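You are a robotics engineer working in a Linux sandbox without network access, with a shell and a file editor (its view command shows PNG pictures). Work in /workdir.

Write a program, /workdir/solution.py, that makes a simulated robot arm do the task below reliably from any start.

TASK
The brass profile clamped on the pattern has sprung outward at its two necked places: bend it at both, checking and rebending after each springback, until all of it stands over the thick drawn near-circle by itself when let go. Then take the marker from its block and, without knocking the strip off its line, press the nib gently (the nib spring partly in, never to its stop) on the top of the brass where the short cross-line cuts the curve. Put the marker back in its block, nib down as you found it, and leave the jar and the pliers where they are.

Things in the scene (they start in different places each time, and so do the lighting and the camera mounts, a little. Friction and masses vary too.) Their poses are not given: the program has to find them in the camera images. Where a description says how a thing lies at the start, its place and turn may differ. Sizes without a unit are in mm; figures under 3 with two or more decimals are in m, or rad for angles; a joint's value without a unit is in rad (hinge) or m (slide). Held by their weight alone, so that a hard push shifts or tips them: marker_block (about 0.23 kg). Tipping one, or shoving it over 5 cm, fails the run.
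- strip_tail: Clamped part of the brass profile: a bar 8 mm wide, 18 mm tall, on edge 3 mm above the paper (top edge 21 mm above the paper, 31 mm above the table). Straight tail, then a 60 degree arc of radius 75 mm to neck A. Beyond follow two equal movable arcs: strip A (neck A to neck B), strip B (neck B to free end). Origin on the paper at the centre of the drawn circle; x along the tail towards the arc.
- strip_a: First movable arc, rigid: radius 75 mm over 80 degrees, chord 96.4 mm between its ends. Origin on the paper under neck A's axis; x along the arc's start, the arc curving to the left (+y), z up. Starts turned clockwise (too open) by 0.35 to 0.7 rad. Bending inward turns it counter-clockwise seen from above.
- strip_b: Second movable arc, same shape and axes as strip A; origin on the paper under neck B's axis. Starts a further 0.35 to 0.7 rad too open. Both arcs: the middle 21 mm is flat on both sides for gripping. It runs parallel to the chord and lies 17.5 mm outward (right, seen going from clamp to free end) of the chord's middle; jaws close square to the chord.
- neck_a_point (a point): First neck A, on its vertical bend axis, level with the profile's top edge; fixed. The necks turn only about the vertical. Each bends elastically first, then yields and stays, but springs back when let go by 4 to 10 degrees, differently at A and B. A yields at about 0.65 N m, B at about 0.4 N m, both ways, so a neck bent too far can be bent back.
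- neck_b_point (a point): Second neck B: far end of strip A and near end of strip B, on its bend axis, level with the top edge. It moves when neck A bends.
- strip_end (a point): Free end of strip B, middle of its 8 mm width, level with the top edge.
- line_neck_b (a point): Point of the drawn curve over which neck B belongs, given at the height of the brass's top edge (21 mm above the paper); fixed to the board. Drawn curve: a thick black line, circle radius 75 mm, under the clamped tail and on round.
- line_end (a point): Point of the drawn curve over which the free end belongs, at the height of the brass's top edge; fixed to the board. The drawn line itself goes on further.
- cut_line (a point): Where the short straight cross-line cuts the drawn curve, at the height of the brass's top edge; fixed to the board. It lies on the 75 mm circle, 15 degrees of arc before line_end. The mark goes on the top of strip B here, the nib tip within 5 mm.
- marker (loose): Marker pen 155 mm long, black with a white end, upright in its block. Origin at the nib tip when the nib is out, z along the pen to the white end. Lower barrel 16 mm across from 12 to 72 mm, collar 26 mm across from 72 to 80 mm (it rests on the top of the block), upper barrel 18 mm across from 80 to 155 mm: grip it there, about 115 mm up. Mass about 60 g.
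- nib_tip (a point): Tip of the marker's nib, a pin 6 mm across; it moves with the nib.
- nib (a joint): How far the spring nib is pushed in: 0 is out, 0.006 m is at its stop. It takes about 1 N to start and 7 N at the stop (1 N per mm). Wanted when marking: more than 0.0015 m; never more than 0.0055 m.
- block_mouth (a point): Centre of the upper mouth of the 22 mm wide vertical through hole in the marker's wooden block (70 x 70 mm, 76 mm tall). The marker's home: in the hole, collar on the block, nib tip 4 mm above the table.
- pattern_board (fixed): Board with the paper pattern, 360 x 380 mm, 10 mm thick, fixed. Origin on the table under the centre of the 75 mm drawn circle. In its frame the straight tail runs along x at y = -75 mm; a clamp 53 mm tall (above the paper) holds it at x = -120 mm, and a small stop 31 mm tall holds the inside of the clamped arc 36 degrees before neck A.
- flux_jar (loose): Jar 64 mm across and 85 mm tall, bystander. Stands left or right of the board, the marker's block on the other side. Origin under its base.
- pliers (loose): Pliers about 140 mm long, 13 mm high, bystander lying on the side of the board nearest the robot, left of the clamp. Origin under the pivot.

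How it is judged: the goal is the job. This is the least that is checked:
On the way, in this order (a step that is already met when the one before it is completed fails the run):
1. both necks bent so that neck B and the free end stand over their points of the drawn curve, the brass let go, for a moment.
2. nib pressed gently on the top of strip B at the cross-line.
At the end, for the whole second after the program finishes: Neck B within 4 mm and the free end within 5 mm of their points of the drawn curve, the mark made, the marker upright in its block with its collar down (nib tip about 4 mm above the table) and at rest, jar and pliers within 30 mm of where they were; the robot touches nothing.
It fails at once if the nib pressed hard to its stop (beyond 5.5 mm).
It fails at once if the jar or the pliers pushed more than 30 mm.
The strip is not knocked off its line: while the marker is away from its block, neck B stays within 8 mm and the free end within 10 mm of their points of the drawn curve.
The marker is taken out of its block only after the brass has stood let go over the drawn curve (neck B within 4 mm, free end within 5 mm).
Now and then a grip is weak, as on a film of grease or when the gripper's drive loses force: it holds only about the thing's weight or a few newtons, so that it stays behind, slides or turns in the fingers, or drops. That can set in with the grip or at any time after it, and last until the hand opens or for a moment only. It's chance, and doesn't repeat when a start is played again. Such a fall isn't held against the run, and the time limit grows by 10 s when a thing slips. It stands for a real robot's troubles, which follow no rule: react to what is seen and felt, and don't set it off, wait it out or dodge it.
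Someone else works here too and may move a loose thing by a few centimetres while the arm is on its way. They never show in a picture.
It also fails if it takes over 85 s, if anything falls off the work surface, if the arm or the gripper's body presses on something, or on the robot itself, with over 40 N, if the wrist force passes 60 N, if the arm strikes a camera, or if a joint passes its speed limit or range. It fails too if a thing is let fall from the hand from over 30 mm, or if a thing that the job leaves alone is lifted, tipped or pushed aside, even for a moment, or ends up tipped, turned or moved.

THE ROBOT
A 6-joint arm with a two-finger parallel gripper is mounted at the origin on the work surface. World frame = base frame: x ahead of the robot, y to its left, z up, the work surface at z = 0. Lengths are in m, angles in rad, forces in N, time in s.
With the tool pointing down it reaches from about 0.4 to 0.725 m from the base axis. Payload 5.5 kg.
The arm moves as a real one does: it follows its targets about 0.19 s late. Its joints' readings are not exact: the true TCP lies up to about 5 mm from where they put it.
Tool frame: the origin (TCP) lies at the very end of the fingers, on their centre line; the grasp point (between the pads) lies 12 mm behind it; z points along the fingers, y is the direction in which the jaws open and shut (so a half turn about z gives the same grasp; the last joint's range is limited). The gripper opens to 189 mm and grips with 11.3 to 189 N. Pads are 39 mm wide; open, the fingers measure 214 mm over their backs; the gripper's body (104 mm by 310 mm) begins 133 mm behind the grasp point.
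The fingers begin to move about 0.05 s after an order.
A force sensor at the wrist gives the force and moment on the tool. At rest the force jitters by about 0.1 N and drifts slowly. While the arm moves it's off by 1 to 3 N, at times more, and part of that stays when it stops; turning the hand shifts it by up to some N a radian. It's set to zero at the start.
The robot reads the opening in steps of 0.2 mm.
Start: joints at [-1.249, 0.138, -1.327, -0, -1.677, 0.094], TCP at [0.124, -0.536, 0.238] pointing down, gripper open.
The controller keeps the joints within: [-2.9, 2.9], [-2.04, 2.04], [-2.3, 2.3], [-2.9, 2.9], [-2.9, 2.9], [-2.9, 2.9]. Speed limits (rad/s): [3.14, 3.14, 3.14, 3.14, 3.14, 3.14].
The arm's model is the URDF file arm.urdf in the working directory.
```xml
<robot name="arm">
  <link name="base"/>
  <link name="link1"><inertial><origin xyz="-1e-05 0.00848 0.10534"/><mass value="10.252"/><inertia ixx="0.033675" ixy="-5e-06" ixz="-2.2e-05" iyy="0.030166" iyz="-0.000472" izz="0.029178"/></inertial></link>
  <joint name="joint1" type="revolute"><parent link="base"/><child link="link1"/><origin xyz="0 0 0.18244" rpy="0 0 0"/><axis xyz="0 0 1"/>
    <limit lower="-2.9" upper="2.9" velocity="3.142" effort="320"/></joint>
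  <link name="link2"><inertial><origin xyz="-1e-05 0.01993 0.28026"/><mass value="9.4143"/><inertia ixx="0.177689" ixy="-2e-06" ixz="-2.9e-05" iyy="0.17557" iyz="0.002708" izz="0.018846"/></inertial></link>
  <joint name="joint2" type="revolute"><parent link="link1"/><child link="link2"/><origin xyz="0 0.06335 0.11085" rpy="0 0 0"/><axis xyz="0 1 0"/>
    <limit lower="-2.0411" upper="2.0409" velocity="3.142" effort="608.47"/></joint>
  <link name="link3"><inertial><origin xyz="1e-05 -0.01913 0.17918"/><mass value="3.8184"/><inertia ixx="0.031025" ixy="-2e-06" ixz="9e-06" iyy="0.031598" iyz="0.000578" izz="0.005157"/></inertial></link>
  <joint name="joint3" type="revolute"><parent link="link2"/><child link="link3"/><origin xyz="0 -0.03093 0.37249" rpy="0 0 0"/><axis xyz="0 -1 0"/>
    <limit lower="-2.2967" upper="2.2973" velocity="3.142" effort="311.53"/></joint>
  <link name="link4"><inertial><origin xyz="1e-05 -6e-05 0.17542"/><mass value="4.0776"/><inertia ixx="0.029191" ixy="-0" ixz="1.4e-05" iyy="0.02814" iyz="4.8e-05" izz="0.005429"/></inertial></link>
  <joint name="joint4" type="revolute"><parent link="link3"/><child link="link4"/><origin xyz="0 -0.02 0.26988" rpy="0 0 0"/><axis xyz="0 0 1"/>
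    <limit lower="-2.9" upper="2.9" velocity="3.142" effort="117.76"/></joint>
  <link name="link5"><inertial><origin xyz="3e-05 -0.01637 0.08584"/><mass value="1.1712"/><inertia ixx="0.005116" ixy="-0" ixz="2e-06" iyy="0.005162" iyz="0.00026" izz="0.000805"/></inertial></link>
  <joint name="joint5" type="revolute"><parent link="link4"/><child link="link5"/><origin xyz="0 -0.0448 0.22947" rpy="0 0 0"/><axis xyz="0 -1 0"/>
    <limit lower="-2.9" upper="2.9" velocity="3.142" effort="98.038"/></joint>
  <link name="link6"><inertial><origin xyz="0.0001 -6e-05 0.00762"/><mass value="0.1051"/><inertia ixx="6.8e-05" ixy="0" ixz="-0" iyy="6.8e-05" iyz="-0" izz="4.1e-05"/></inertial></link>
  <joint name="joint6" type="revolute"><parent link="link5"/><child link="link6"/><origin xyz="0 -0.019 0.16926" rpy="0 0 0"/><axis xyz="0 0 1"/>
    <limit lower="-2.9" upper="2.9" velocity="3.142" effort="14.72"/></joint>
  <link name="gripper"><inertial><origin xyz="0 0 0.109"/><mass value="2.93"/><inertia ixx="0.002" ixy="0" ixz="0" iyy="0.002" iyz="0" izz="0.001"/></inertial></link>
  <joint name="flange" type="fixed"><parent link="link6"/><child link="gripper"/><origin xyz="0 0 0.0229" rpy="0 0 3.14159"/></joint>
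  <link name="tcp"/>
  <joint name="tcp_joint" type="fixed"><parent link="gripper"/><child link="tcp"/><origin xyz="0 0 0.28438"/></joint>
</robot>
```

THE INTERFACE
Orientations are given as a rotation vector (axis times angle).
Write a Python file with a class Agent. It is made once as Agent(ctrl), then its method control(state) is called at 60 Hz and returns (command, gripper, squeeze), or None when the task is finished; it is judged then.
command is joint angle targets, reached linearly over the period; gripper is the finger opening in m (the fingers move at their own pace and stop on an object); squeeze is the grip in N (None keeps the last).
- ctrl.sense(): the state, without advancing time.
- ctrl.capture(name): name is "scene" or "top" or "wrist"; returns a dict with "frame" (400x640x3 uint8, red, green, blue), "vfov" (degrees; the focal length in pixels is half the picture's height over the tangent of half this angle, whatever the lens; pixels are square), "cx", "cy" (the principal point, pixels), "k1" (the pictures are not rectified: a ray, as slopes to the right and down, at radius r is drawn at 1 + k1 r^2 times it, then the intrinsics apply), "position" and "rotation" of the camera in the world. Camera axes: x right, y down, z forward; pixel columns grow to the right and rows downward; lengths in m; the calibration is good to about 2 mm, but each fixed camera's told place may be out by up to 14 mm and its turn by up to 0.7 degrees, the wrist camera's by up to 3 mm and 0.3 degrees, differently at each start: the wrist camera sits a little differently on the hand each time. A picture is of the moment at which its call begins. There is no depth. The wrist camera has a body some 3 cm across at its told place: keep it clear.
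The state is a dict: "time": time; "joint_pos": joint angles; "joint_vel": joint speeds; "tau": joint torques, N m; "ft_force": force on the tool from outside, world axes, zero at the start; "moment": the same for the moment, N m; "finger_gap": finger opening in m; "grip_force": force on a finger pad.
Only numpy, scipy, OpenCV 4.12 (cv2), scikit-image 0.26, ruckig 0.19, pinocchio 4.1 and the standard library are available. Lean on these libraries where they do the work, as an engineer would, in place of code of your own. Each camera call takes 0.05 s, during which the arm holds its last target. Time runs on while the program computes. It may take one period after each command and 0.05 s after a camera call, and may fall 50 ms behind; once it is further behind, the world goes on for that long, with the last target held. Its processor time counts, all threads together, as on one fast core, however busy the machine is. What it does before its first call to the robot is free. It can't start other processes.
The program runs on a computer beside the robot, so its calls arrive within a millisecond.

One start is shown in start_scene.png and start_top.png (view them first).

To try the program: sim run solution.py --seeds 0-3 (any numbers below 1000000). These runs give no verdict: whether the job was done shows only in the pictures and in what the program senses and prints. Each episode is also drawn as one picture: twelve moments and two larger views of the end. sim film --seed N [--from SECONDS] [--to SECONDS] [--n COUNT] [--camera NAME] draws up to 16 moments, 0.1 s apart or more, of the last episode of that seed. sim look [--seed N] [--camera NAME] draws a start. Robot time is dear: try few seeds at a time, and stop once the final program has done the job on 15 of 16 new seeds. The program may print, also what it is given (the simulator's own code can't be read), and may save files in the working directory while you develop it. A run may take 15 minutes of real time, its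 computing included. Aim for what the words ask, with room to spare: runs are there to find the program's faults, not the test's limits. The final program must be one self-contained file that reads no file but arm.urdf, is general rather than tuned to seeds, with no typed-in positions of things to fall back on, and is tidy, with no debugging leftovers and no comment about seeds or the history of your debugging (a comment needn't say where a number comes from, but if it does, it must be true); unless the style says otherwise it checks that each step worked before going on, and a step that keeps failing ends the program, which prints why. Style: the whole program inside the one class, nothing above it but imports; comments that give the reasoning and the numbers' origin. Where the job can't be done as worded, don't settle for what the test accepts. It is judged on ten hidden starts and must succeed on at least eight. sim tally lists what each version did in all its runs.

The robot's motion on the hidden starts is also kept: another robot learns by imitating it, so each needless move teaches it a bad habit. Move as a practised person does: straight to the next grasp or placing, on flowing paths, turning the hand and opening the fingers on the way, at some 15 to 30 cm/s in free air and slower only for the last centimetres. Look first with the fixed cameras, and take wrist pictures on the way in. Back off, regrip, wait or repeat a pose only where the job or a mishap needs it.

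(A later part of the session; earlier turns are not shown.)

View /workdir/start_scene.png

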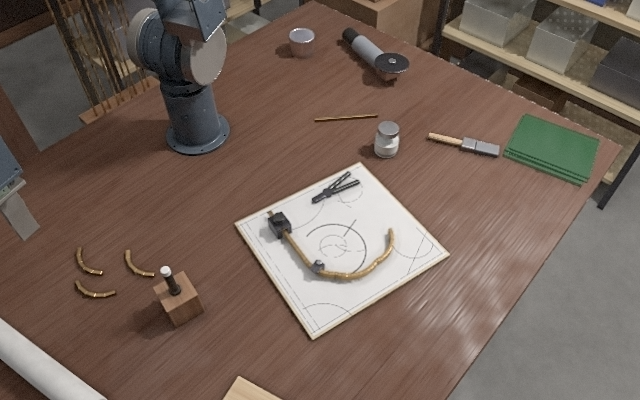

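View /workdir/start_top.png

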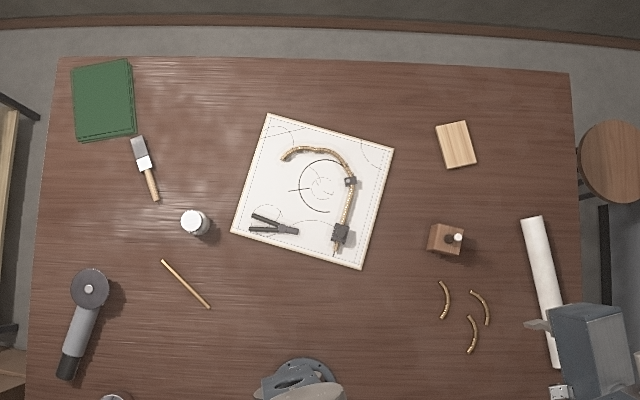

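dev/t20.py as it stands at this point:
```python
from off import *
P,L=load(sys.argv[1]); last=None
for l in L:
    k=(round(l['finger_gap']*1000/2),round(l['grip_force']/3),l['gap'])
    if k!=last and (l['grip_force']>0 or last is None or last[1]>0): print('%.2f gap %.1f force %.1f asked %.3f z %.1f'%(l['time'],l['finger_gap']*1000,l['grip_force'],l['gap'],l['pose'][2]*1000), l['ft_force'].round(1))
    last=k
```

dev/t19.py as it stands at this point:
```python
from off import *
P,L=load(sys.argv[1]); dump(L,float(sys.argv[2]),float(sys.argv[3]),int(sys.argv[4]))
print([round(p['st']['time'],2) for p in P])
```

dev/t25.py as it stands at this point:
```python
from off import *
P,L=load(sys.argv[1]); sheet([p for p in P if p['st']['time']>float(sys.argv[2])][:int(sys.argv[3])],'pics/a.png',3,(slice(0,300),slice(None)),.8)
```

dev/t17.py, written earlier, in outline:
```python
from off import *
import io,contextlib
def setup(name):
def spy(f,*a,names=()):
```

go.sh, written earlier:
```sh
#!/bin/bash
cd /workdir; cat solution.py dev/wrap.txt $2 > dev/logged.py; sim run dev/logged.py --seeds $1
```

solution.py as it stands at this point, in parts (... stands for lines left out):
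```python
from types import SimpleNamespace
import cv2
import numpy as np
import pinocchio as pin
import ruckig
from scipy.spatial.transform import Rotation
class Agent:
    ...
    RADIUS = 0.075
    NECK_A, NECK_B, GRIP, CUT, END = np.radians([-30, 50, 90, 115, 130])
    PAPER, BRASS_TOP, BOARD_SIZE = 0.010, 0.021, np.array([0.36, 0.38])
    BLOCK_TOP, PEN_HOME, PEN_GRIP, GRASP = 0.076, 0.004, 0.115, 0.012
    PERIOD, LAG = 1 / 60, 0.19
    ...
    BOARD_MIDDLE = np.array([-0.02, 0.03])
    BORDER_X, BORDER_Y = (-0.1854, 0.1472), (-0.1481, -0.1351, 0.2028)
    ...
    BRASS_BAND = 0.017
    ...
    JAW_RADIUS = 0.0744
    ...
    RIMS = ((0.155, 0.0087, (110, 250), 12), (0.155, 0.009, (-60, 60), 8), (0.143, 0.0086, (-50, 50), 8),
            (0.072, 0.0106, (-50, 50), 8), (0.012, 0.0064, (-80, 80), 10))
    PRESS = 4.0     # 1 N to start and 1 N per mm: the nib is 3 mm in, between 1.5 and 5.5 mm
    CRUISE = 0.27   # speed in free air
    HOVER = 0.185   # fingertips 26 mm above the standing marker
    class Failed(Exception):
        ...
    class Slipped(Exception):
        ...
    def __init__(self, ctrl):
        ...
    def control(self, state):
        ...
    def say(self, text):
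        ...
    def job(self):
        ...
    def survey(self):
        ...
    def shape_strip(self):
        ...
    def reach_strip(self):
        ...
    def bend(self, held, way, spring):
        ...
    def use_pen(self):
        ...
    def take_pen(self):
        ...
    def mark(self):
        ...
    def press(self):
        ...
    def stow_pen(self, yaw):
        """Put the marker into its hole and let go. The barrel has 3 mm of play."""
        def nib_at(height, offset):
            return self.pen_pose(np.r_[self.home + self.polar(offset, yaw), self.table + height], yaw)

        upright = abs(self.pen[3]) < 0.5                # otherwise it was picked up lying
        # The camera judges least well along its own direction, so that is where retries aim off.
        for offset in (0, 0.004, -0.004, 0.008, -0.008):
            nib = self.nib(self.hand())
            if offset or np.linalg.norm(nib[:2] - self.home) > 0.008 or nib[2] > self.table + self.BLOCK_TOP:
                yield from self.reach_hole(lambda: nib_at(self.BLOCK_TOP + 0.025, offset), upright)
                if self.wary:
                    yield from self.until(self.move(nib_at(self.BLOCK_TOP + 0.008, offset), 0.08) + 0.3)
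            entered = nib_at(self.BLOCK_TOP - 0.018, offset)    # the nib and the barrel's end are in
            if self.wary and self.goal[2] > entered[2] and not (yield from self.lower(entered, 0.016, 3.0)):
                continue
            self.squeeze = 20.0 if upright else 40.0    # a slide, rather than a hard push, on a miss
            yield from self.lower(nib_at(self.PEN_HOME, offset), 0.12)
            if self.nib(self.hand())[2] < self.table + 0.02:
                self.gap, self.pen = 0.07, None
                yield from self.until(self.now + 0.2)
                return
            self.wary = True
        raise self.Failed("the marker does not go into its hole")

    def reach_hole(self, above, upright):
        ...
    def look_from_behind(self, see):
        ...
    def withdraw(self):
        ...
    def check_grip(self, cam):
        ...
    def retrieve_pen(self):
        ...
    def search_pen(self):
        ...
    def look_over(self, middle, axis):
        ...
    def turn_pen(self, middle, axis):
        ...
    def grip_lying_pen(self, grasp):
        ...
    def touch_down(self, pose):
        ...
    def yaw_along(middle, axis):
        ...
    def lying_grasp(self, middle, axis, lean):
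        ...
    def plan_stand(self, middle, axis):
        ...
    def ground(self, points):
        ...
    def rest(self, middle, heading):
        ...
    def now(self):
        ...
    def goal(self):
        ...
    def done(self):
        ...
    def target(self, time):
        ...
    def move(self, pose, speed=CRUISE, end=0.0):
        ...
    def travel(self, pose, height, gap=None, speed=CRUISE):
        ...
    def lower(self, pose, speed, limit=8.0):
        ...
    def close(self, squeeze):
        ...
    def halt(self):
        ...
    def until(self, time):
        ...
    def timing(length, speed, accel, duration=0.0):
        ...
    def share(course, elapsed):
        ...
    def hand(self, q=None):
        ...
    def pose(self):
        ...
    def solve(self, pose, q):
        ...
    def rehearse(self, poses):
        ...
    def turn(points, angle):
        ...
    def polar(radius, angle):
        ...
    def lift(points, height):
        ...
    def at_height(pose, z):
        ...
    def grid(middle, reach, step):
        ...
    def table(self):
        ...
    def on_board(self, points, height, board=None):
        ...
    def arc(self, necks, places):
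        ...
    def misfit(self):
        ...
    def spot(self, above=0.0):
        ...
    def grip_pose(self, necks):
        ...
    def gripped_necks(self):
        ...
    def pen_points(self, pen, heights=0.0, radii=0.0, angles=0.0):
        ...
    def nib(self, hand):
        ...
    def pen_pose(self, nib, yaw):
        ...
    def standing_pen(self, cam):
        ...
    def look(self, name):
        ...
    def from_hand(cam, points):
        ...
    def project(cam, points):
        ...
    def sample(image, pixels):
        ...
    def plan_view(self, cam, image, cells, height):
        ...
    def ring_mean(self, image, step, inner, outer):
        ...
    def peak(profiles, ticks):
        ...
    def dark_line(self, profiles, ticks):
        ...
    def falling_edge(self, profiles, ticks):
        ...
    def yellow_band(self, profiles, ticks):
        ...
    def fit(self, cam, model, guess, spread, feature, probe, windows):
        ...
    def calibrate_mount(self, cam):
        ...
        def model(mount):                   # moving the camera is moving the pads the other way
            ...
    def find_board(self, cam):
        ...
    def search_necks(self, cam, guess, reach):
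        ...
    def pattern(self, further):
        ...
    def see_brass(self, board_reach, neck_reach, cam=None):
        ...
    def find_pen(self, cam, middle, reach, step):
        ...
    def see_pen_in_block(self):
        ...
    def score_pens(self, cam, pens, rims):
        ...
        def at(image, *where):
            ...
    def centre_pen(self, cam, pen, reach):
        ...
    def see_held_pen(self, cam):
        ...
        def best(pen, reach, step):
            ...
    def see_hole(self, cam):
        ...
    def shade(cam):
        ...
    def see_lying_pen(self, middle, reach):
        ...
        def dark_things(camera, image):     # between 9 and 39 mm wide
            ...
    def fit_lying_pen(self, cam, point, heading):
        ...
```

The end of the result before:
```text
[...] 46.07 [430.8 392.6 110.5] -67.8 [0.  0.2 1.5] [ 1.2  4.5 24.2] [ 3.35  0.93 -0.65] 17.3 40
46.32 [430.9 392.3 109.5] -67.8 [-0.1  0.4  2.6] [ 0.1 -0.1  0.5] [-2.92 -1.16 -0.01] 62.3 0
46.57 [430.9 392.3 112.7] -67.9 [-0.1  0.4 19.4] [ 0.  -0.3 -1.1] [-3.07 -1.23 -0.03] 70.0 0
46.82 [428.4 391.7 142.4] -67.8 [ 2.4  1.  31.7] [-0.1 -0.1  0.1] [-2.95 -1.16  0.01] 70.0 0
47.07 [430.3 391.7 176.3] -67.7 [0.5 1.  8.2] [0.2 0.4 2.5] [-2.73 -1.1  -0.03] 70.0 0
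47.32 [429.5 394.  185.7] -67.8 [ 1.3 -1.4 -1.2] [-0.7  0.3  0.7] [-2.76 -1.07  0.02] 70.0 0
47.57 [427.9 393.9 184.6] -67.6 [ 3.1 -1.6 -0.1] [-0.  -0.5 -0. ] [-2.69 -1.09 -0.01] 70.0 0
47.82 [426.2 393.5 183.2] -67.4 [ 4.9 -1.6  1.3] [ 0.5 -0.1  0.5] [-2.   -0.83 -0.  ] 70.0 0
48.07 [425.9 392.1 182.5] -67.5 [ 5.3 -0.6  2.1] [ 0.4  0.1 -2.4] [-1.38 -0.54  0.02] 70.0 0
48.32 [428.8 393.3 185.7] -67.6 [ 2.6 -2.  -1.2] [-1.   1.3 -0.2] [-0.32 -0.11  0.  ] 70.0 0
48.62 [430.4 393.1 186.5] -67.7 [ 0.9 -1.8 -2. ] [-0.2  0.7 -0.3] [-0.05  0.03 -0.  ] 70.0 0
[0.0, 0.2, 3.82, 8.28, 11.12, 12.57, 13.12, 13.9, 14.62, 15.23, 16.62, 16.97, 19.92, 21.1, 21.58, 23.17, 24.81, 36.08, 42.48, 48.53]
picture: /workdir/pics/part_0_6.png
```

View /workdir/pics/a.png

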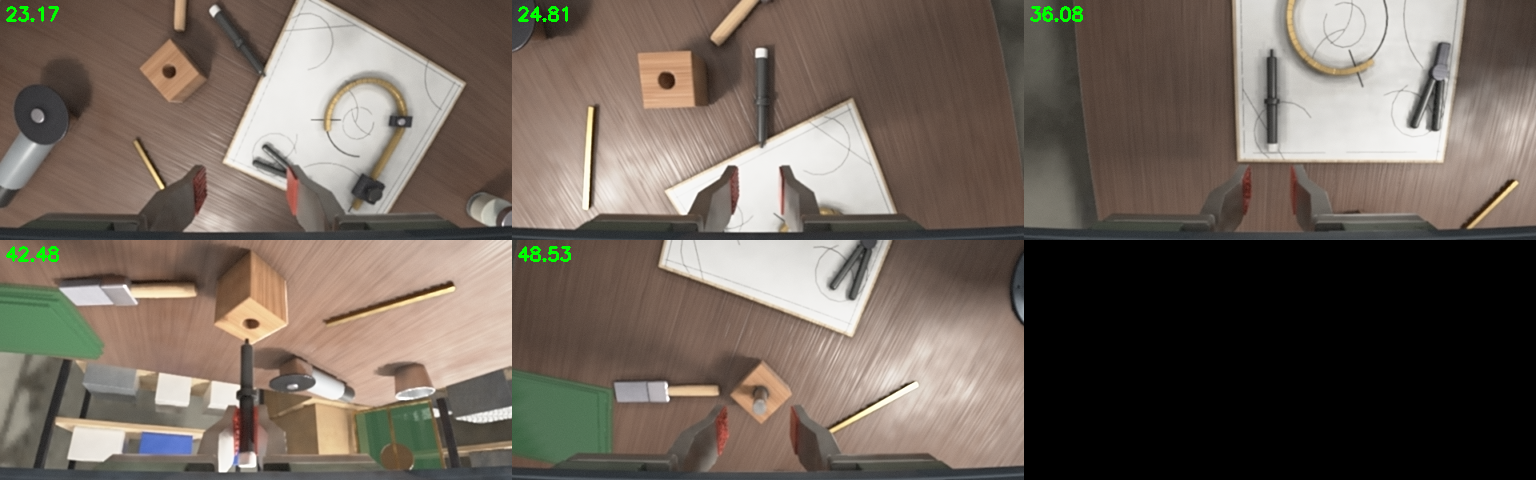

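```bash
cd /workdir && python - <<'E'
s=open('solution.py').read()
def rep(a,b):
    global s
    assert s.count(a)==1,(s.count(a),a); s=s.replace(a,b)
rep('''            yield from self.lower(nib_at(self.PEN_HOME, offset), 0.12)
''','''            yield from self.lower(nib_at(self.PEN_HOME + 0.003 * self.wary, offset), 0.12)
''')
open('solution.py','w').write(s)
E
dev/go.sh 0,5 dev/h_drop.txt; sim tally | tail -3
```

```text
seed 0: ran (36.04 s, 0.11 s of it while the program computed)
  peaks (forces smoothed over 0.04 s; joint_speed as a share of its limit): {'wrist_N': 26.51, 'joint_speed': 0.36}
  printed:
    LOG 1406
      8.3 s  let go: neck B 2.1 mm and the end 8.4 mm off
     11.0 s  let go: neck B 0.0 mm and the end 2.8 mm off
     13.5 s  let go: neck B 0.1 mm and the end 0.8 mm off
     18.4 s  the grip on the marker has lost its force
     34.7 s  stopped: the marker does not go into its hole
seed 5: ran (47.16 s, 0.46 s of it while the program computed)
  peaks (forces smoothed over 0.04 s; joint_speed as a share of its limit): {'wrist_N': 24.02, 'joint_speed': 0.38}
  printed:
    LOG 9040
      7.5 s  let go: neck B 1.3 mm and the end 8.9 mm off
     10.3 s  let go: neck B 1.0 mm and the end 2.2 mm off
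     15.8 s  the grip on the marker has lost its force
     16.3 s  the marker has left the fingers
     40.4 s  marked with 3.8 N
     45.9 s  finished
seed 0 drawn, picture: /workdir/pics/film_39_0.png
seed 5 drawn, picture: /workdir/pics/film_39_5.png
2 run
version 16, dev/logged.py: 1 runs, on seeds 6; peak wrist force 28 N, highest fall 46 mm, largest shift of a thing to be left alone 0 mm
version 17, dev/logged.py: 2 runs, on seeds 0,5; peak wrist force 26 N, highest fall 49 mm, largest shift of a thing to be left alone 0 mm
The program as it stands hasn't run.
```

```bash
cd /workdir && cp dev/logs/1406.pkl dev/logs/hol0.pkl; python dev/t20.py 1406 | tail -14; python dev/t19.py 1406 18 26 9; python dev/t25.py 1406 17 9
```

View /workdir/pics/a.png

```text
17.24 gap 17.3 force 40.0 asked 0.000 z 108.0 [-0.7 -0.7  1.7]
18.38 gap 17.5 force 22.2 asked 0.000 z 203.2 [-2.1 -1.9 -1.6]
18.39 gap 17.7 force 12.6 asked 0.000 z 204.6 [-2.2 -1.9 -2. ]
18.41 gap 17.7 force 9.2 asked 0.000 z 206.1 [-0.  -3.8  2.3]
18.44 gap 17.7 force 7.4 asked 0.000 z 208.4 [-0.5 -0.9  2.2]
18.54 gap 17.3 force 41.1 asked 0.000 z 210.5 [-1.1  1.9 -0.5]
18.56 gap 17.3 force 40.0 asked 0.000 z 210.5 [-1.6  1.1  0.5]
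19.19 gap 17.7 force 7.6 asked 0.000 z 208.2 [-1.  -0.6 -0.6]
19.21 gap 17.8 force 1.1 asked 0.000 z 208.2 [-2.   0.  -3.1]
19.43 gap 18.4 force 2.3 asked 0.000 z 211.3 [-0.6  0.9  0.3]
19.48 gap 18.6 force 1.4 asked 0.000 z 211.4 [-1.2 -0.9 -0.2]
19.49 gap 18.6 force 1.5 asked 0.000 z 211.4 [-0.6 -1.2 -0. ]
19.59 gap 17.7 force 40.7 asked 0.000 z 211.3 [-0.9  0.  -0.1]
19.61 gap 17.5 force 40.0 asked 0.000 z 211.3 [-0.6 -0.8 -0.8]
18.01 [ 487.3 -303.2  155.4] 17.8 [ 1.5 -0.6 38.2] [-1.4 -0.2  0.8] [-0.06  0.03  0.01] 17.3 40
18.16 [ 487.5 -303.3  180.7] 17.8 [ 1.1  2.7 25.9] [-1.1 -1.   0.2] [-0.05  0.01  0.01] 17.3 40
18.31 [ 486.9 -301.7  198.5] 17.7 [ 0.9 18.2  9.3] [-1.  -2.9  1.2] [-0.31  0.06  0.  ] 17.3 40
18.46 [ 490.2 -289.1  209.2] 17.7 [-2.9 18.2 -1.4] [-0.1 -0.3  1.7] [ 0.03 -0.09  0.01] 17.7 7
18.61 [ 489.3 -276.2  210.1] 17.8 [-2.   5.2 -2.3] [-1.1  1.  -0.9] [0.13 0.07 0.01] 17.3 40
18.81 [ 487.8 -272.   208.5] 17.8 [-0.5  1.  -0.7] [-0.7 -0.1 -0.7] [0.   0.07 0.02] 17.3 40
18.96 [ 487.4 -271.5  208.1] 17.8 [-0.1  0.5  1.8] [-0.9 -0.6 -0.9] [-0.03  0.07  0.01] 17.3 40
19.11 [ 486.  -270.7  208.1] 17.8 [ 1.3 -1.7  3.3] [-1.  -0.8 -0.7] [-0.03  0.05  0.02] 17.3 40
19.26 [ 485.2 -270.6  209.4] 17.8 [  2.  -14.3   2.1] [-1.6  1.4 -1.1] [0.19 0.07 0.  ] 18.2 0
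19.41 [ 487.7 -279.2  211.2] 17.9 [ -0.5 -20.6   0.3] [-0.6  0.9  0.2] [0.24 0.   0.02] 18.4 1
19.56 [ 487.5 -294.   211.3] 17.8 [-0.3 -9.4  0.2] [-0.6 -1.8  0.1] [-0.07  0.01  0.02] 18.6 2
19.76 [ 487.3 -302.   211.3] 17.8 [-0.  -1.5  0.2] [-0.9 -0.9 -0.9] [-0.06 -0.02  0.  ] 17.5 40
19.91 [ 487.3 -303.   211.5] 17.8 [-0.2 -0.2  2.2] [-0.8 -0.6 -0.9] [-0.01 -0.04  0.  ] 17.5 40
20.06 [ 486.1 -304.3  212.2] 17.8 [-0.   2.3 13.4] [ 0.2 -0.2 -3.6] [ 0.06 -0.12  0.  ] 17.5 40
20.21 [ 485.2 -304.   221.9] 17.8 [ 0.2  2.9 12.3] [-1.2 -0.5 -0.5] [-0.01  0.05  0.01] 17.5 40
20.36 [ 485.5 -302.7  231.4] 17.8 [-0.2  1.6 -4. ] [-1.8 -0.7 -0.2] [-0.04  0.19  0.  ] 17.5 40
20.51 [ 486.4 -302.4  231.6] 17.8 [ -1.    1.3 -12.9] [-1.1 -0.8  0.5] [-0.07  0.15  0.01] 17.5 40
20.66 [ 486.  -301.6  222.9] 17.8 [-0.6  0.6 -4.9] [-0.8 -0.7 -2.1] [-0.06  0.18  0.01] 17.5 40
20.81 [ 485.5 -301.3  219.3] 17.8 [-0.2  0.2 -1.3] [-1.2 -0.6 -1. ] [-0.07  0.19  0.01] 17.5 40
20.96 [ 485.4 -301.1  218.4] 17.8 [-0.1  0.1 -0.6] [-0.8 -0.6 -0.8] [-0.07  0.17  0.  ] 17.5 40
21.11 [ 485.4 -301.1  217.9] 17.8 [-0.   0.  -2.2] [-0.7 -0.6 -0.3] [-0.07  0.16  0.01] 17.5 40
21.26 [ 485.4 -301.1  216.1] 17.8 [-0.   0.  -2.9] [-0.6 -0.6 -0.4] [-0.06  0.16  0.01] 17.5 40
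21.41 [ 485.3 -301.1  213.7] 17.8 [ 0.   0.  -2.9] [-0.9 -0.1 -0.4] [-0.05  0.15  0.01] 17.5 40
21.56 [ 485.3 -301.1  211.4] 17.8 [ 0.   0.  -2.9] [-1.  -0.4 -0.9] [-0.07  0.15  0.01] 17.5 40
21.71 [ 485.3 -301.1  209. ] 17.8 [-0.  -0.  -2.9] [-1.  -0.6 -0.9] [-0.07  0.17  0.01] 17.5 40
21.86 [ 485.3 -301.1  206.6] 17.8 [ 0.  -0.  -2.9] [-0.7 -0.7 -0.4] [-0.07  0.16  0.01] 17.5 40
22.01 [ 485.3 -301.1  204.2] 17.8 [-0.  -0.  -2.9] [-0.9 -0.3 -0.6] [-0.06  0.16  0.01] 17.5 40
22.16 [ 485.3 -301.1  201.8] 17.8 [ 0.   0.  -2.9] [-1.  -0.4 -0.8] [-0.07  0.16  0.01] 17.5 40
22.31 [ 485.3 -301.1  199.4] 17.8 [-0. -0. -3.] [-0.8 -0.4 -0.7] [-0.07  0.17  0.02] 17.5 40
22.46 [ 485.8 -301.3  198.6] 17.8 [-0.5  0.3  2.5] [-1.9 -0.5 11.4] [0.02 0.37 0.02] 17.5 40
22.61 [ 485.3 -301.1  198.6] 17.8 [ 0.   0.  13.9] [-1.9 -1.9  9.3] [-0.4   0.13  0.  ] 17.5 40
22.76 [ 483.6 -300.2  207.8] 17.8 [ 1.7 -0.9 21.2] [-1.5 -0.5 -1.6] [-0.06  0.18  0.02] 17.5 40
22.91 [ 485.  -300.9  225. ] 17.9 [1.2 0.1 9.9] [-1.2 -0.3  1.3] [-0.07  0.16  0.01] 17.5 40
23.06 [ 485.8 -301.3  233. ] 17.8 [1.5 0.9 2. ] [-1.2 -0.8  0.3] [-0.06  0.15  0.  ] 17.5 40
23.21 [ 486.3 -301.6  234.5] 17.7 [2.1 1.5 0.4] [-1.  -0.4 -0.7] [-0.06  0.16  0.01] 17.5 40
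23.36 [ 487.3 -301.4  234.8] 17.7 [1.8 1.6 0.2] [-0.9 -0.5 -0.7] [-0.07  0.16 -0.  ] 17.5 40
23.56 [ 488.7 -300.4  234.9] 17.7 [0.5 0.5 0.1] [-0.7 -0.5 -0.8] [-0.06  0.15  0.  ] 17.5 40
23.71 [ 489.  -300.   234.9] 17.8 [ 0.2  0.2 -3. ] [-1.  -0.7 -0.9] [-0.07  0.16  0.  ] 17.5 40
23.86 [ 489.7 -300.1  234.7] 17.8 [ -0.5   0.5 -13.1] [-1.6 -0.1  3. ] [-0.03  0.27  0.01] 17.5 40
24.01 [ 490.5 -300.3  225.5] 17.8 [-1.3  0.7 -7.5] [-1.  -0.5 -1.3] [-0.06  0.15  0.  ] 17.5 40
24.16 [ 489.6 -299.7  218.8] 17.8 [-0.3  0.1 -0.9] [-0.9 -0.4 -1.3] [-0.06  0.17  0.01] 17.5 40
24.31 [ 489.4 -299.6  217.9] 17.8 [-0.1  0.   0. ] [-0.9 -0.6 -0.8] [-0.07  0.16  0.01] 17.5 40
24.46 [ 489.3 -299.6  217.9] 17.8 [-0.1 -0.  -1.2] [-0.9 -0.7 -0.5] [-0.07  0.16  0.01] 17.5 40
24.61 [ 489.3 -299.6  216.9] 17.8 [-0.1 -0.  -2.6] [-0.6 -0.4 -0.3] [-0.07  0.17  0.01] 17.5 40
24.76 [ 489.3 -299.5  214.8] 17.8 [-0.  -0.  -2.9] [-1.2 -0.5 -0.9] [-0.07  0.17  0.01] 17.5 40
24.91 [ 489.3 -299.5  212.4] 17.8 [-0.  -0.1 -2.9] [-1.1 -0.4 -0.7] [-0.07  0.16  0.01] 17.5 40
25.06 [ 489.3 -299.5  210.1] 17.8 [-0.1 -0.  -3. ] [-0.8 -0.6  1.2] [-0.04  0.18  0.01] 17.5 40
25.21 [ 489.4 -299.6  207.8] 17.8 [-0.1 -0.   2.1] [-1.  -0.6  3.4] [-0.    0.21  0.01] 17.5 40
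25.36 [ 489.4 -299.6  207.4] 17.8 [-0.1  0.   7.9] [-1.2 -0.5  3.3] [0.01 0.22 0.01] 17.5 40
25.51 [ 487.6 -298.7  211.8] 17.8 [ 1.6 -0.9 17.2] [-0.7 -0.7 -2.4] [-0.02  0.19  0.01] 17.5 40
25.66 [ 488.5 -299.2  225.8] 17.8 [ 0.2 -0.6  9.1] [-1.1 -0.2  0.4] [-0.07  0.14 -0.  ] 17.5 40
25.81 [ 488.8 -299.3  233.3] 17.8 [-2.8 -1.3  1.6] [-0.8 -0.7  0. ] [-0.06  0.15  0.  ] 17.5 40
25.96 [ 487.5 -299.1  234. ] 17.9 [-4.4 -2.5  1. ] [-0.8 -0.3 -0.9] [-0.02  0.16  0.01] 17.5 40
[0.0, 0.16, 3.66, 8.16, 10.93, 13.43, 15.26, 15.81, 16.59, 17.31, 17.93, 18.73, 19.68, 23.46, 26.21, 29.62, 32.39]
```

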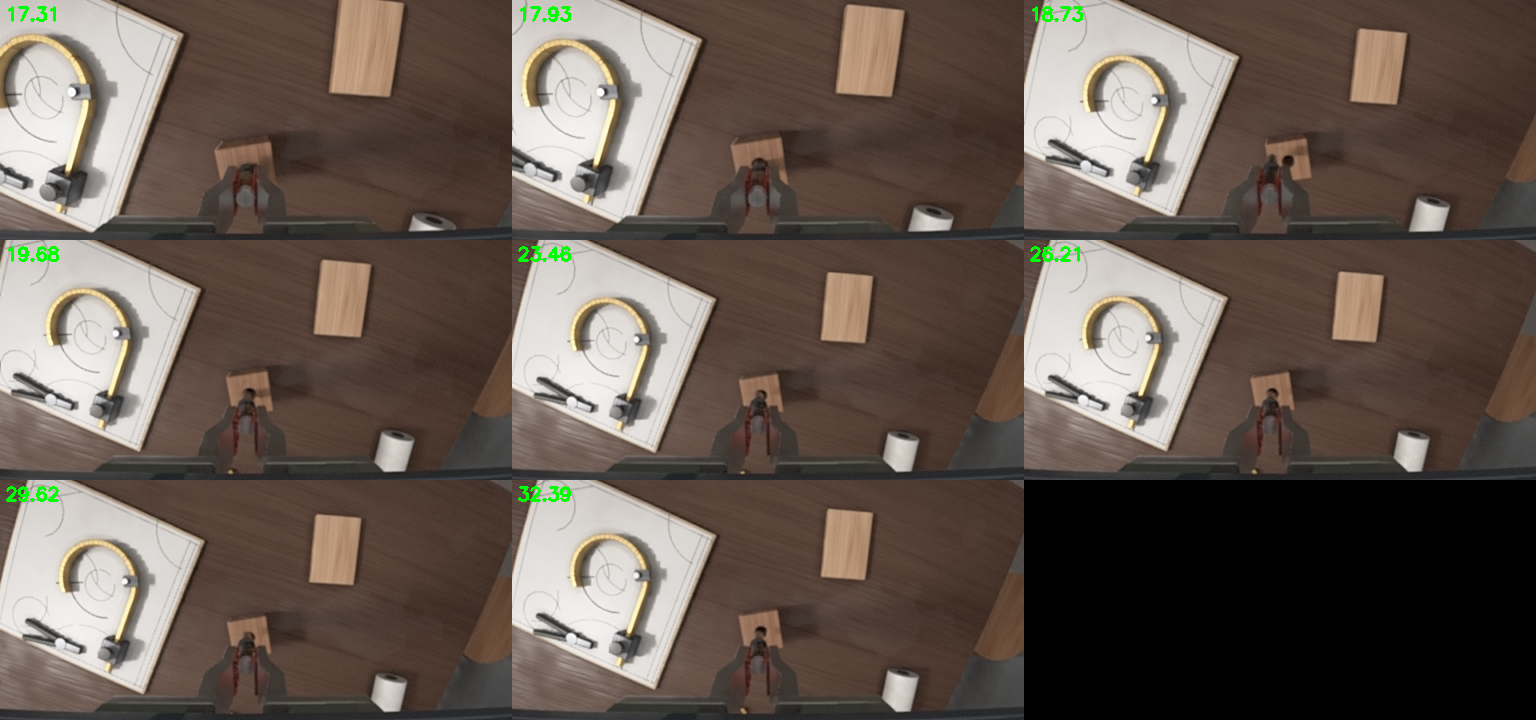

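```bash
cd /workdir && python dev/t19.py hol0 26 34.8 12; cat > dev/t31.py <<'E'
from t17 import *
P,L,c,A=setup('hol0'); I=[]
for p in P[3:6]: c.p=p; run(A.see_brass(.004,.5))
for p in P[6:9]: c.p=p; run(A.see_pen_in_block())
c.p=P[9]; cam=A.look('wrist'); A.pen=A.centre_pen(cam,A.standing_pen(cam),.012)*[1,0,1,1]; A.home=A.nib(cam.hand)[:2]; print(A.pen,A.home)
for p in P[9:]:
    c.p=p; cam=A.look('wrist'); m=run(A.see_held_pen(cam)); h=run(A.see_hole(cam)) if p['st']['time']>19 else None; print('%.1f'%p['st']['time'],m,A.pen,h,A.home,A.nib(cam.hand))
    z=7; o=np.array([270,170]); im=cv2.resize(p['frame'][170:280,270:350,::-1],None,fx=z,fy=z,interpolation=cv2.INTER_CUBIC); im=np.uint8(255*(im/255)**.6)
    for hh,r,arc,n in A.RIMS+((0,.001,(0,360),3),):
        for q in A.project(cam,A.from_hand(cam,A.pen_points(A.pen,hh,r,np.radians(np.linspace(*arc,n))))): cv2.circle(im,tuple(((q-o+.5)*z).astype(int)),2,(0,255,0),-1)
    for q in A.project(cam,A.lift(A.home+A.polar(.011,np.linspace(0,6.28,20)),A.table+.076)): cv2.circle(im,tuple(((q-o+.5)*z).astype(int)),2,(255,0,0),-1)
    I.append(im)
I=I[2:]
cv2.imwrite('pics/a.png',np.vstack([np.hstack(I[:3]),np.hstack(I[3:6])]))
E
python dev/t31.py
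```

View /workdir/pics/a.png

```text
26.01 [ 487.1 -299.6  234. ] 17.9 [-4.9 -2.3  1. ] [-0.7 -0.6 -1.1] [-0.05  0.13  0.01] 17.5 40
26.21 [ 484.6 -302.5  236.9] 17.8 [-3.   0.5 -2. ] [-0.5 -1.2 -0.1] [-0.14  0.11  0.01] 17.5 40
26.46 [ 482.4 -302.3  235.6] 17.8 [-0.9  0.2 -3.8] [-0.8 -0.6 -0.5] [-0.08  0.14  0.01] 17.5 40
26.66 [ 480.2 -301.6  229.7] 17.8 [  1.1  -1.  -10.5] [-1.   0.2  0.1] [-0.06  0.15  0.01] 17.5 40
26.86 [ 480.6 -302.3  220.2] 17.8 [ 0.6 -0.3 -2.2] [-1.4 -0.5 -1.4] [-0.08  0.16  0.01] 17.5 40
27.06 [ 480.9 -302.5  218.2] 17.8 [ 0.3 -0.1 -0.3] [-0.8 -0.5 -0.8] [-0.06  0.15  0.01] 17.5 40
27.26 [ 481.1 -302.6  217.8] 17.8 [ 0.1  0.  -2. ] [-0.7 -0.4 -0.7] [-0.06  0.16 -0.  ] 17.5 40
27.46 [ 481.2 -302.7  215.5] 17.8 [ 0.   0.1 -2.8] [-0.9 -0.5 -0.6] [-0.06  0.16  0.01] 17.5 40
27.66 [ 481.2 -302.7  212.4] 17.8 [ 0.   0.1 -2.9] [-0.8 -0.3 -0.6] [-0.07  0.17  0.02] 17.5 40
27.86 [ 481.2 -302.6  209.2] 17.8 [ 0.   0.  -2.9] [-0.9 -0.6 -0.7] [-0.08  0.16  0.01] 17.5 40
28.06 [ 481.2 -302.7  206. ] 17.8 [ 0.   0.1 -2.9] [-0.7 -0.7 -0.5] [-0.07  0.16  0.01] 17.5 40
28.26 [ 481.2 -302.6  202.8] 17.8 [ 0.   0.  -2.9] [-1.2 -0.4 -0.9] [-0.06  0.17  0.01] 17.5 40
28.46 [ 481.2 -302.7  199.6] 17.8 [ 0.   0.1 -3. ] [-1.1 -0.6 -0.9] [-0.06  0.17  0.01] 17.5 40
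28.66 [ 481.6 -302.9  198.4] 17.8 [-0.4  0.3  4.1] [-1.  -0.9  6.8] [-0.08  0.2   0.02] 17.5 40
28.86 [ 479.6 -301.4  201.4] 17.8 [ 1.6 -1.2 20.9] [-1.7 -0.1 -3.3] [0.   0.25 0.01] 17.5 40
29.06 [ 480.9 -302.1  223.6] 17.9 [ 1.9 -0.  11.2] [-0.8 -0.2  1.3] [-0.06  0.16  0.  ] 17.5 40
29.26 [ 483.  -303.   233.7] 17.7 [5.  2.5 1.3] [-1.5 -1.1 -0.2] [-0.13  0.22  0.  ] 17.5 40
29.46 [ 487.8 -301.1  234.7] 17.7 [4.7 2.1 0.3] [-1.1 -0.4 -0.7] [-0.07  0.17  0.02] 17.5 40
29.71 [ 492.3 -298.9  234.8] 17.8 [ 0.4 -0.   0.1] [-0.6 -0.4 -0.9] [-0.06  0.14  0.01] 17.5 40
29.91 [ 492.9 -298.4  234.9] 17.8 [ 0.5  0.5 -2.1] [-0.9 -0.5 -1. ] [-0.08  0.19  0.01] 17.5 40
30.11 [ 494.7 -298.3  233.6] 17.8 [ -1.4   0.4 -13.7] [-0.7 -1.   1.7] [-0.1   0.09  0.01] 17.5 40
30.31 [ 494.3 -297.9  220.9] 17.8 [-0.9 -0.1 -2.9] [-0.6 -0.4 -1.6] [-0.07  0.17  0.02] 17.5 40
30.51 [ 493.7 -297.6  217.7] 17.8 [-0.3 -0.4  0.2] [-0.9 -0.6 -0.9] [-0.07  0.16  0.02] 17.5 40
30.71 [ 493.6 -297.5  217.7] 17.8 [-0.3 -0.4 -1.6] [-0.9 -0.5 -0.5] [-0.06  0.17  0.01] 17.5 40
30.91 [ 493.6 -297.5  215.7] 17.8 [-0.3 -0.4 -2.7] [-1.  -0.7 -0.5] [-0.08  0.18  0.02] 17.5 40
31.11 [ 493.5 -297.6  212.6] 17.8 [-0.2 -0.4 -2.9] [-0.7 -0.2 -0.8] [0.01 0.12 0.01] 17.5 40
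31.31 [ 493.4 -298.   209.6] 17.8 [-0.1  0.1 -3.1] [-0.7 -0.2  1.7] [-0.01  0.19  0.  ] 17.5 40
31.51 [ 493.5 -298.   208. ] 17.8 [-0.1  0.1  5.6] [-1.  -0.3  4.5] [0.03 0.18 0.01] 17.5 40
31.71 [ 491.7 -297.1  213.6] 17.8 [ 1.7 -0.8 16.9] [-1.9 -0.3 -2.3] [-0.07  0.23  0.01] 17.5 40
31.91 [ 493.  -297.8  230.7] 17.8 [-2.3 -1.   4.3] [-0.6 -0.8  0.3] [-0.07  0.13  0.01] 17.5 40
32.11 [ 491.  -298.2  233.9] 17.9 [-9.3 -3.5  1. ] [-0.6  0.2 -2.4] [0.01 0.16 0.01] 17.5 40
32.31 [ 484.  -302.1  236.8] 17.9 [-5.9 -0.7 -1.8] [-0.8 -1.1 -1.2] [-0.08  0.24  0.  ] 17.5 40
32.56 [ 478.6 -303.   235.5] 17.8 [-0.7  0.  -0.5] [-0.9 -0.5 -0.9] [-0.07  0.18  0.02] 17.5 40
32.76 [ 476.8 -303.2  234.7] 17.8 [-0.2 -0.5 -6.1] [-0.5 -0.8  0.4] [-0.11  0.11  0.  ] 17.5 40
32.96 [ 475.9 -303.5  226.7] 17.8 [ 0.8 -0.2 -8.5] [-0.5 -0.8 -1. ] [-0.08  0.14  0.02] 17.5 40
33.16 [ 476.1 -303.7  219.2] 17.8 [ 0.5  0.  -1.3] [-0.5 -0.3 -1.3] [-0.06  0.16 -0.  ] 17.5 40
33.36 [ 476.4 -303.9  218.2] 17.8 [ 0.2  0.2 -0.2] [-0.7 -0.6 -0.7] [-0.06  0.16  0.01] 17.5 40
33.56 [ 476.5 -303.9  217.5] 17.8 [ 0.1  0.2 -2.4] [-0.7 -0.7 -0.4] [-0.07  0.16  0.01] 17.5 40
33.76 [ 476.5 -303.9  214.8] 17.8 [ 0.1  0.2 -2.9] [-0.7 -0.6 -0.8] [-0.07  0.16  0.01] 17.5 40
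33.96 [ 476.5 -303.9  211.6] 17.8 [ 0.1  0.2 -3. ] [-0.8 -0.7 -0.4] [-0.07  0.16  0.01] 17.5 40
34.16 [ 476.5 -304.   208.4] 17.8 [ 0.1  0.2 -3. ] [-0.9 -0.7 -0.4] [-0.07  0.16  0.01] 17.5 40
34.36 [ 476.5 -304.   205.3] 17.8 [ 0.1  0.2 -3. ] [-0.6 -0.5 -0.5] [-0.06  0.16  0.01] 17.5 40
34.56 [ 476.5 -303.9  202.1] 17.8 [ 0.1  0.2 -3. ] [-1.2 -0.3 -0.5] [-0.06  0.17  0.01] 17.5 40
[0.0, 0.16, 3.66, 8.16, 10.93, 13.43, 15.26, 15.81, 16.59, 17.31, 17.93, 18.73, 19.68, 23.46, 26.21, 29.62, 32.39]
[0.0006 0.     0.1157 0.    ] [ 0.488  -0.3032]
17.3 False [0.0006 0.     0.1157 0.    ] None [ 0.488  -0.3032] [ 0.488  -0.3032  0.0043]
17.9 False [0.0006 0.     0.1157 0.    ] None [ 0.488  -0.3032] [ 0.4867 -0.3025  0.0364]
18.7 True [0.0006 0.     0.1222 0.02  ] None [ 0.488  -0.3032] [ 0.4913 -0.2721  0.0989]
19.7 True [ 0.0006  0.      0.1457 -0.03  ] True [ 0.4855 -0.301 ] [ 0.4814 -0.302   0.0777]
23.5 False [ 0.0006  0.      0.1457 -0.03  ] True [ 0.4856 -0.3007] [ 0.4883 -0.3008  0.1012]
26.2 False [ 0.0006  0.      0.1457 -0.03  ] True [ 0.4852 -0.3013] [ 0.4861 -0.3026  0.1034]
29.6 False [ 0.0006  0.      0.1457 -0.03  ] True [ 0.4859 -0.3003] [ 0.4918 -0.2992  0.1011]
32.4 False [ 0.0006  0.      0.1457 -0.03  ] True [ 0.4844 -0.3012] [ 0.4816 -0.3028  0.1026]
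```

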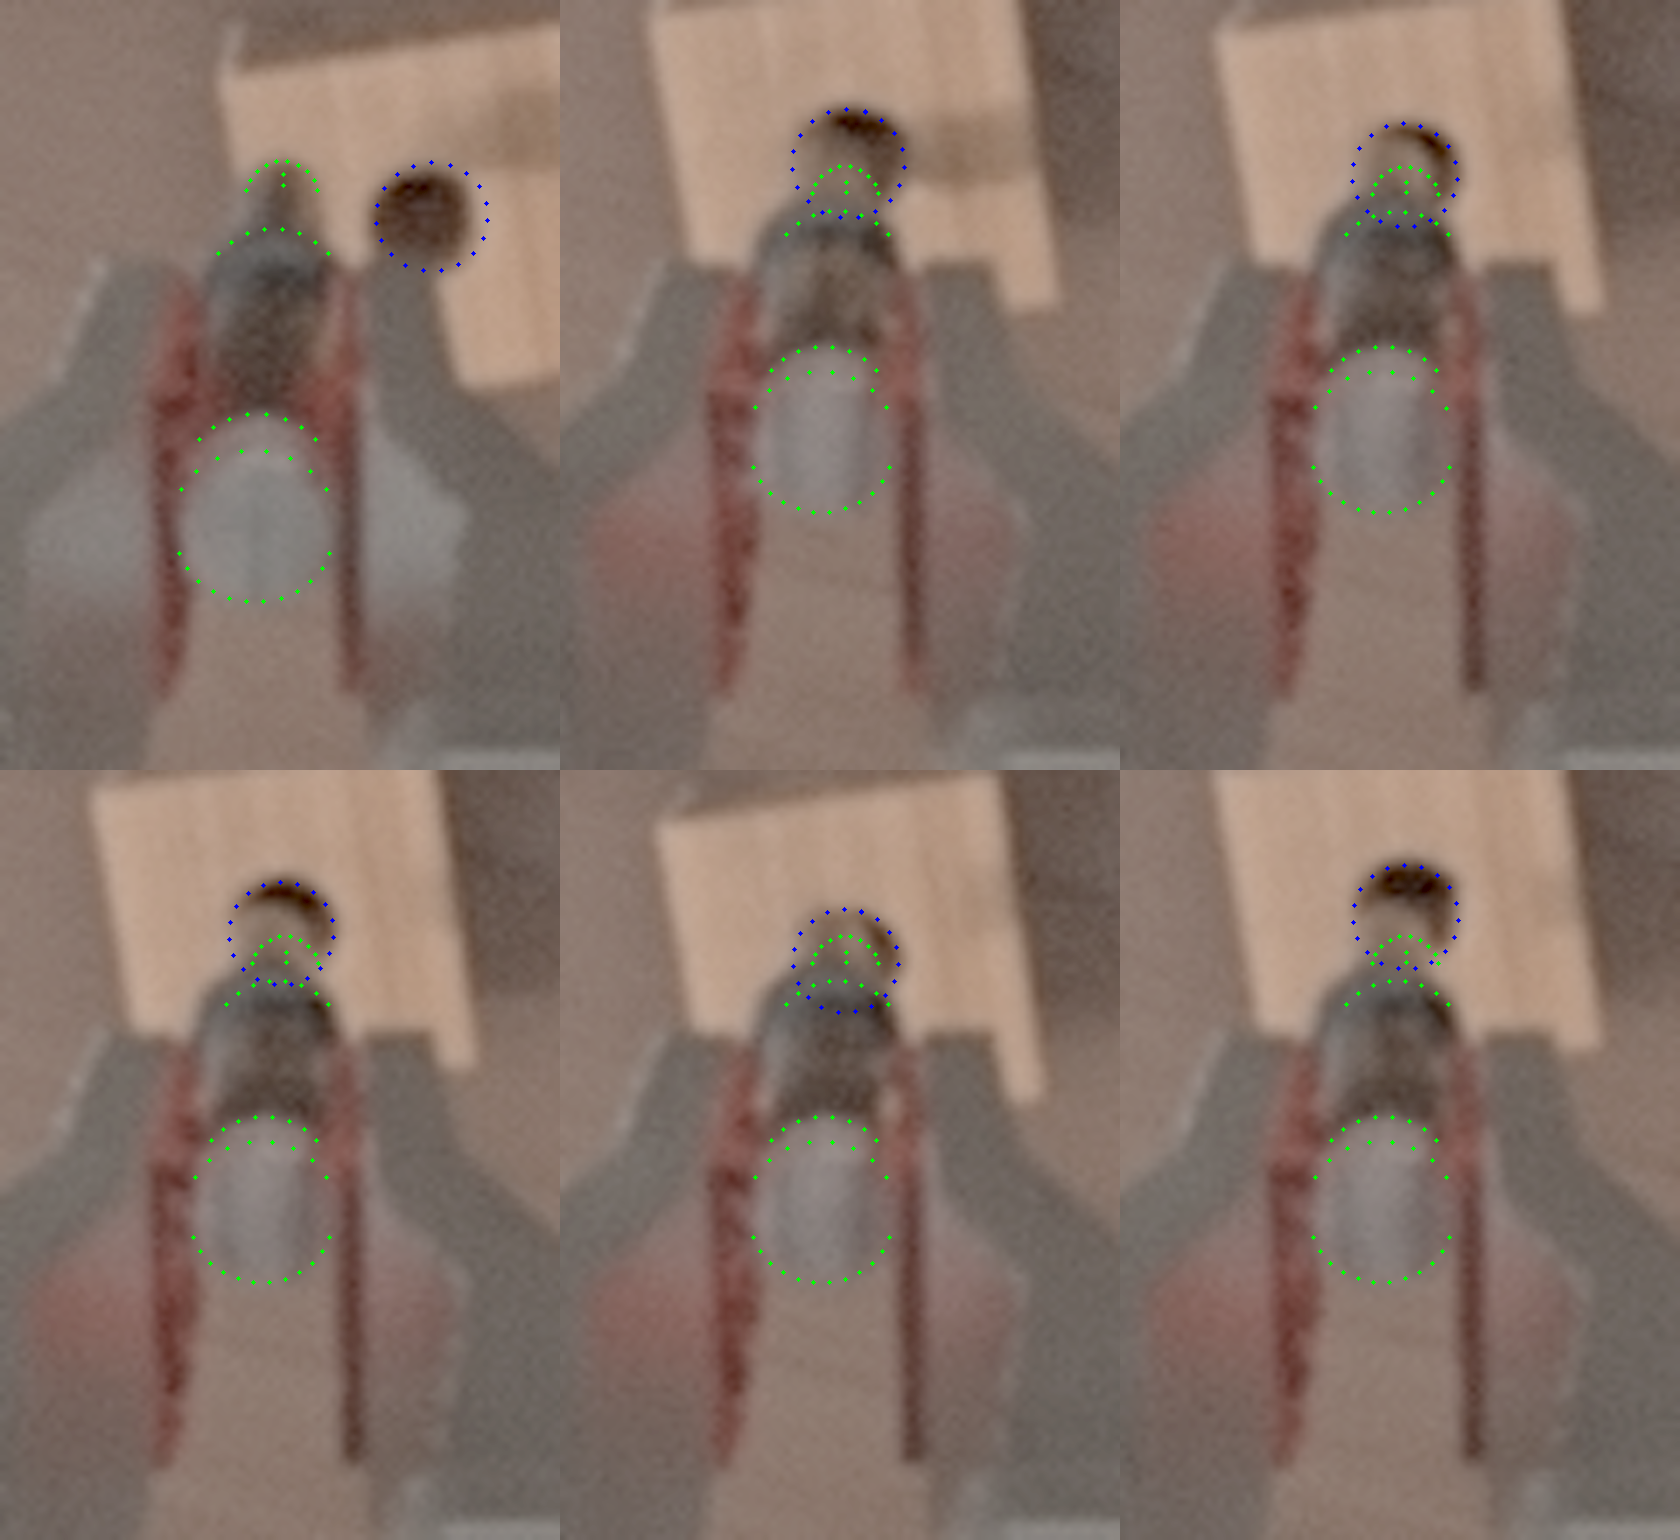

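```bash
cd /workdir && cat > dev/t32.py <<'E'
from t17 import *
import shutil; shutil.copy('dev/old/2377_slide.pkl','dev/logs/sl6.pkl')
for name,ks in (('hol0',range(11,17)),('sl6',range(12,16)),('5645',range(9,15))):
  P,L,c,A=setup(name)
  k0=[i for i,p in enumerate(P) if .016<p['st']['finger_gap']<.019][0]
  for p in P[k0-3:k0]: c.p=p; run(A.see_pen_in_block())
  c.p=P[k0]; cam=A.look('wrist'); A.pen=A.centre_pen(cam,A.standing_pen(cam),.012)*[1,0,1,1]; print(name,A.pen); A.pushed=.008*(name=='5645')
  for k in ks:
    p=P[k]; c.p=p; cam=A.look('wrist'); run(A.see_held_pen(cam)); out=[]
    for dx in (-.006,-.004,-.002,0,.002,.004,.006):
        g=A.grid(0,(.012,.12),np.array((.001,.01))).reshape(-1,2); pens=A.pen+np.c_[0*g+[dx,0],g]; s=A.score_pens(cam,pens,A.RIMS); b=pens[s.argmax()]
        out.append('%.3f L%.0f n%+.0f'%(s.max(),b[2]*1000,A.pen_points(b)[0]*1000))
    print(' %.1f'%p['st']['time'],'L%.0f n%+.0f |'%(A.pen[2]*1000,A.pen_points(A.pen)[0]*1000),' | '.join(out))
E
python dev/t32.py
```

```text
hol0 [0.0008 0.     0.1155 0.    ]
 18.7 L122 n+3 | 0.578 L134 n-9 | 0.598 L132 n+1 | 0.609 L127 n+1 | 0.615 L122 n+3 | 0.609 L117 n+4 | 0.592 L111 n+6 | 0.553 L112 n+5
 19.7 L145 n-4 | 0.490 L157 n+9 | 0.517 L157 n-6 | 0.530 L153 n-6 | 0.539 L145 n-4 | 0.545 L138 n-3 | 0.538 L133 n+1 | 0.519 L139 n+11
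 23.5 L145 n-4 | 0.494 L157 n+6 | 0.541 L157 n+5 | 0.548 L152 n+5 | 0.559 L146 n+7 | 0.559 L141 n+7 | 0.551 L135 n+9 | 0.526 L133 n+3
 26.2 L145 n-4 | 0.498 L157 n+7 | 0.536 L156 n+8 | 0.546 L153 n-7 | 0.559 L147 n-8 | 0.566 L140 n-7 | 0.557 L133 n-5 | 0.525 L133 n+3
 29.6 L145 n-4 | 0.466 L157 n-5 | 0.511 L157 n+1 | 0.527 L153 n-7 | 0.537 L146 n-7 | 0.540 L140 n-6 | 0.540 L134 n+6 | 0.529 L134 n+5
 32.4 L145 n-4 | 0.471 L157 n+1 | 0.522 L157 n-2 | 0.538 L153 n-9 | 0.553 L147 n-8 | 0.559 L140 n-7 | 0.552 L133 n-5 | 0.523 L133 n+3
sl6 [ 0.0007 -0.      0.1154  0.    ]
 20.2 L148 n-5 | 0.509 L160 n-5 | 0.629 L160 n-6 | 0.642 L154 n-6 | 0.644 L148 n-5 | 0.645 L141 n-4 | 0.615 L137 n-5 | 0.540 L136 n-6
 20.7 L156 n-6 | 0.545 L168 n-6 | 0.594 L168 n-7 | 0.616 L162 n-7 | 0.630 L156 n-6 | 0.629 L150 n-6 | 0.604 L144 n-5 | 0.547 L144 n-8
 22.0 L156 n-6 | 0.669 L168 n-8 | 0.694 L165 n-7 | 0.709 L159 n-7 | 0.725 L153 n-6 | 0.736 L147 n-5 | 0.720 L144 n-5 | 0.636 L144 n-6
 22.4 L156 n-6 | 0.748 L168 n-6 | 0.758 L163 n-6 | 0.767 L158 n-5 | 0.777 L153 n-5 | 0.782 L147 n-4 | 0.728 L144 n-3 | 0.598 L144 n-8
5645 [ 0.0009 -0.      0.1155  0.    ]
 15.4 L115 n+1 | 0.833 L127 n-1 | 0.888 L124 n-1 | 0.916 L119 n+0 | 0.934 L114 n+1 | 0.931 L108 n+2 | 0.902 L103 n+3 | 0.839 L109 n+17
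 17.1 L115 n+1 | 0.632 L111 n+3 | 0.699 L125 n-1 | 0.723 L120 n+0 | 0.743 L115 n+1 | 0.735 L110 n+2 | 0.713 L103 n+3 | 0.607 L103 n+3
 17.5 L115 n+1 | 0.621 L127 n-1 | 0.685 L124 n-1 | 0.705 L119 n+0 | 0.725 L114 n+1 | 0.730 L108 n+2 | 0.718 L103 n+3 | 0.584 L104 n-6
 21.9 L108 n+5 | 0.642 L114 n+12 | 0.652 L110 n+13 | 0.675 L113 n+4 | 0.687 L108 n+5 | 0.692 L102 n+6 | 0.698 L96 n+7 | 0.577 L96 n+5
 23.5 L108 n+5 | 0.846 L120 n+3 | 0.901 L117 n+5 | 0.943 L113 n+5 | 0.977 L108 n+6 | 0.991 L103 n+7 | 0.983 L98 n+7 | 0.894 L96 n+10
 23.9 L108 n+5 | 0.782 L116 n-7 | 0.855 L118 n+5 | 0.884 L113 n+5 | 0.903 L108 n+6 | 0.912 L104 n+8 | 0.901 L99 n+8 | 0.842 L96 n+11
```

```bash
cd /workdir && python - <<'E'
s=open('solution.py').read()
def rep(a,b):
    global s
    assert s.count(a)==1,(s.count(a),a); s=s.replace(a,b)
rep("(0, 0.004, -0.004, 0.008, -0.008)","(0, -0.003, 0.003, -0.006, 0.006, -0.009, 0.009)")
rep("self.lower(entered, 0.016, 3.0)","self.lower(entered, 0.016, 2.2)")
open('solution.py','w').write(s)
E
cat > dev/h_mix.txt <<'E'
    t_g=t_b=None; m1=m2=False
    def control(s,st):
        if s.pen is not None: st=dict(st,grip_force=s.squeeze)
        r=_Base.control(s,st)
        s.ctrl.put(dict(st,pose=s.pose(),cmd=s.target(s.now),gap=s.gap,q=s.q))
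        if r is None: return r
        n=s.ctrl.f.name[-8:-4]
        if s.t_g is None and s.pen is not None: s.t_g=s.now
        if n=='8410':
            if not s.m1: s.m1=True; s.home=s.home+[.03,-.035]
            if s.marked and not s.m2: s.m2=True; s.home=s.home+[.035,.025]
            if s.t_b is None and s.gap==0: s.t_b=s.now
            if s.t_b is not None and s.now<s.t_b+3.2: return r[0],r[1],11.3
        when,dur={'7305':(1.7,.105),'3590':(-1,2.2)}.get(n,(0,0))
        if s.t_g is not None and when<s.now-s.t_g<when+dur and s.pen is not None and not (n=='3590' and s.pose()[2]>.165):
            return r[0],.0185,r[2]
        return r
E
dev/go.sh 4,8,9 dev/h_mix.txt
```

```text
seed 4: ran (39.63 s, 0.15 s of it while the program computed)
  peaks (forces smoothed over 0.04 s; joint_speed as a share of its limit): {'wrist_N': 19.15, 'joint_speed': 0.35}
  printed:
    LOG 7305
      8.2 s  let go: neck B 2.3 mm and the end 9.4 mm off
     11.1 s  let go: neck B 0.0 mm and the end 1.2 mm off
     18.4 s  the marker has moved in the fingers
     32.8 s  marked with 3.8 N
     38.3 s  finished
seed 8: ran (25.2 s, 0.12 s of it while the program computed)
  peaks (forces smoothed over 0.04 s; joint_speed as a share of its limit): {'wrist_N': 15.93, 'joint_speed': 0.33}
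  printed:
    LOG 8410
      8.0 s  let go: neck B 1.5 mm and the end 8.9 mm off
     10.9 s  let go: neck B 0.4 mm and the end 2.2 mm off
     19.1 s  marked with 3.7 N
     23.9 s  finished
seed 9: ran (27.78 s, 0.13 s of it while the program computed)
  peaks (forces smoothed over 0.04 s; joint_speed as a share of its limit): {'wrist_N': 15.68, 'joint_speed': 0.37}
  printed:
    LOG 3590
      8.4 s  let go: neck B 0.9 mm and the end 8.2 mm off
     10.9 s  let go: neck B 0.9 mm and the end 2.4 mm off
     15.0 s  the marker has moved in the fingers
     15.2 s  the marker has left the fingers
     21.9 s  marked with 3.6 N
     26.5 s  finished
seed 4 drawn, picture: /workdir/pics/film_42_4.png
seed 8 drawn, picture: /workdir/pics/film_42_8.png
seed 9 drawn, picture: /workdir/pics/film_42_9.png
3 run
```

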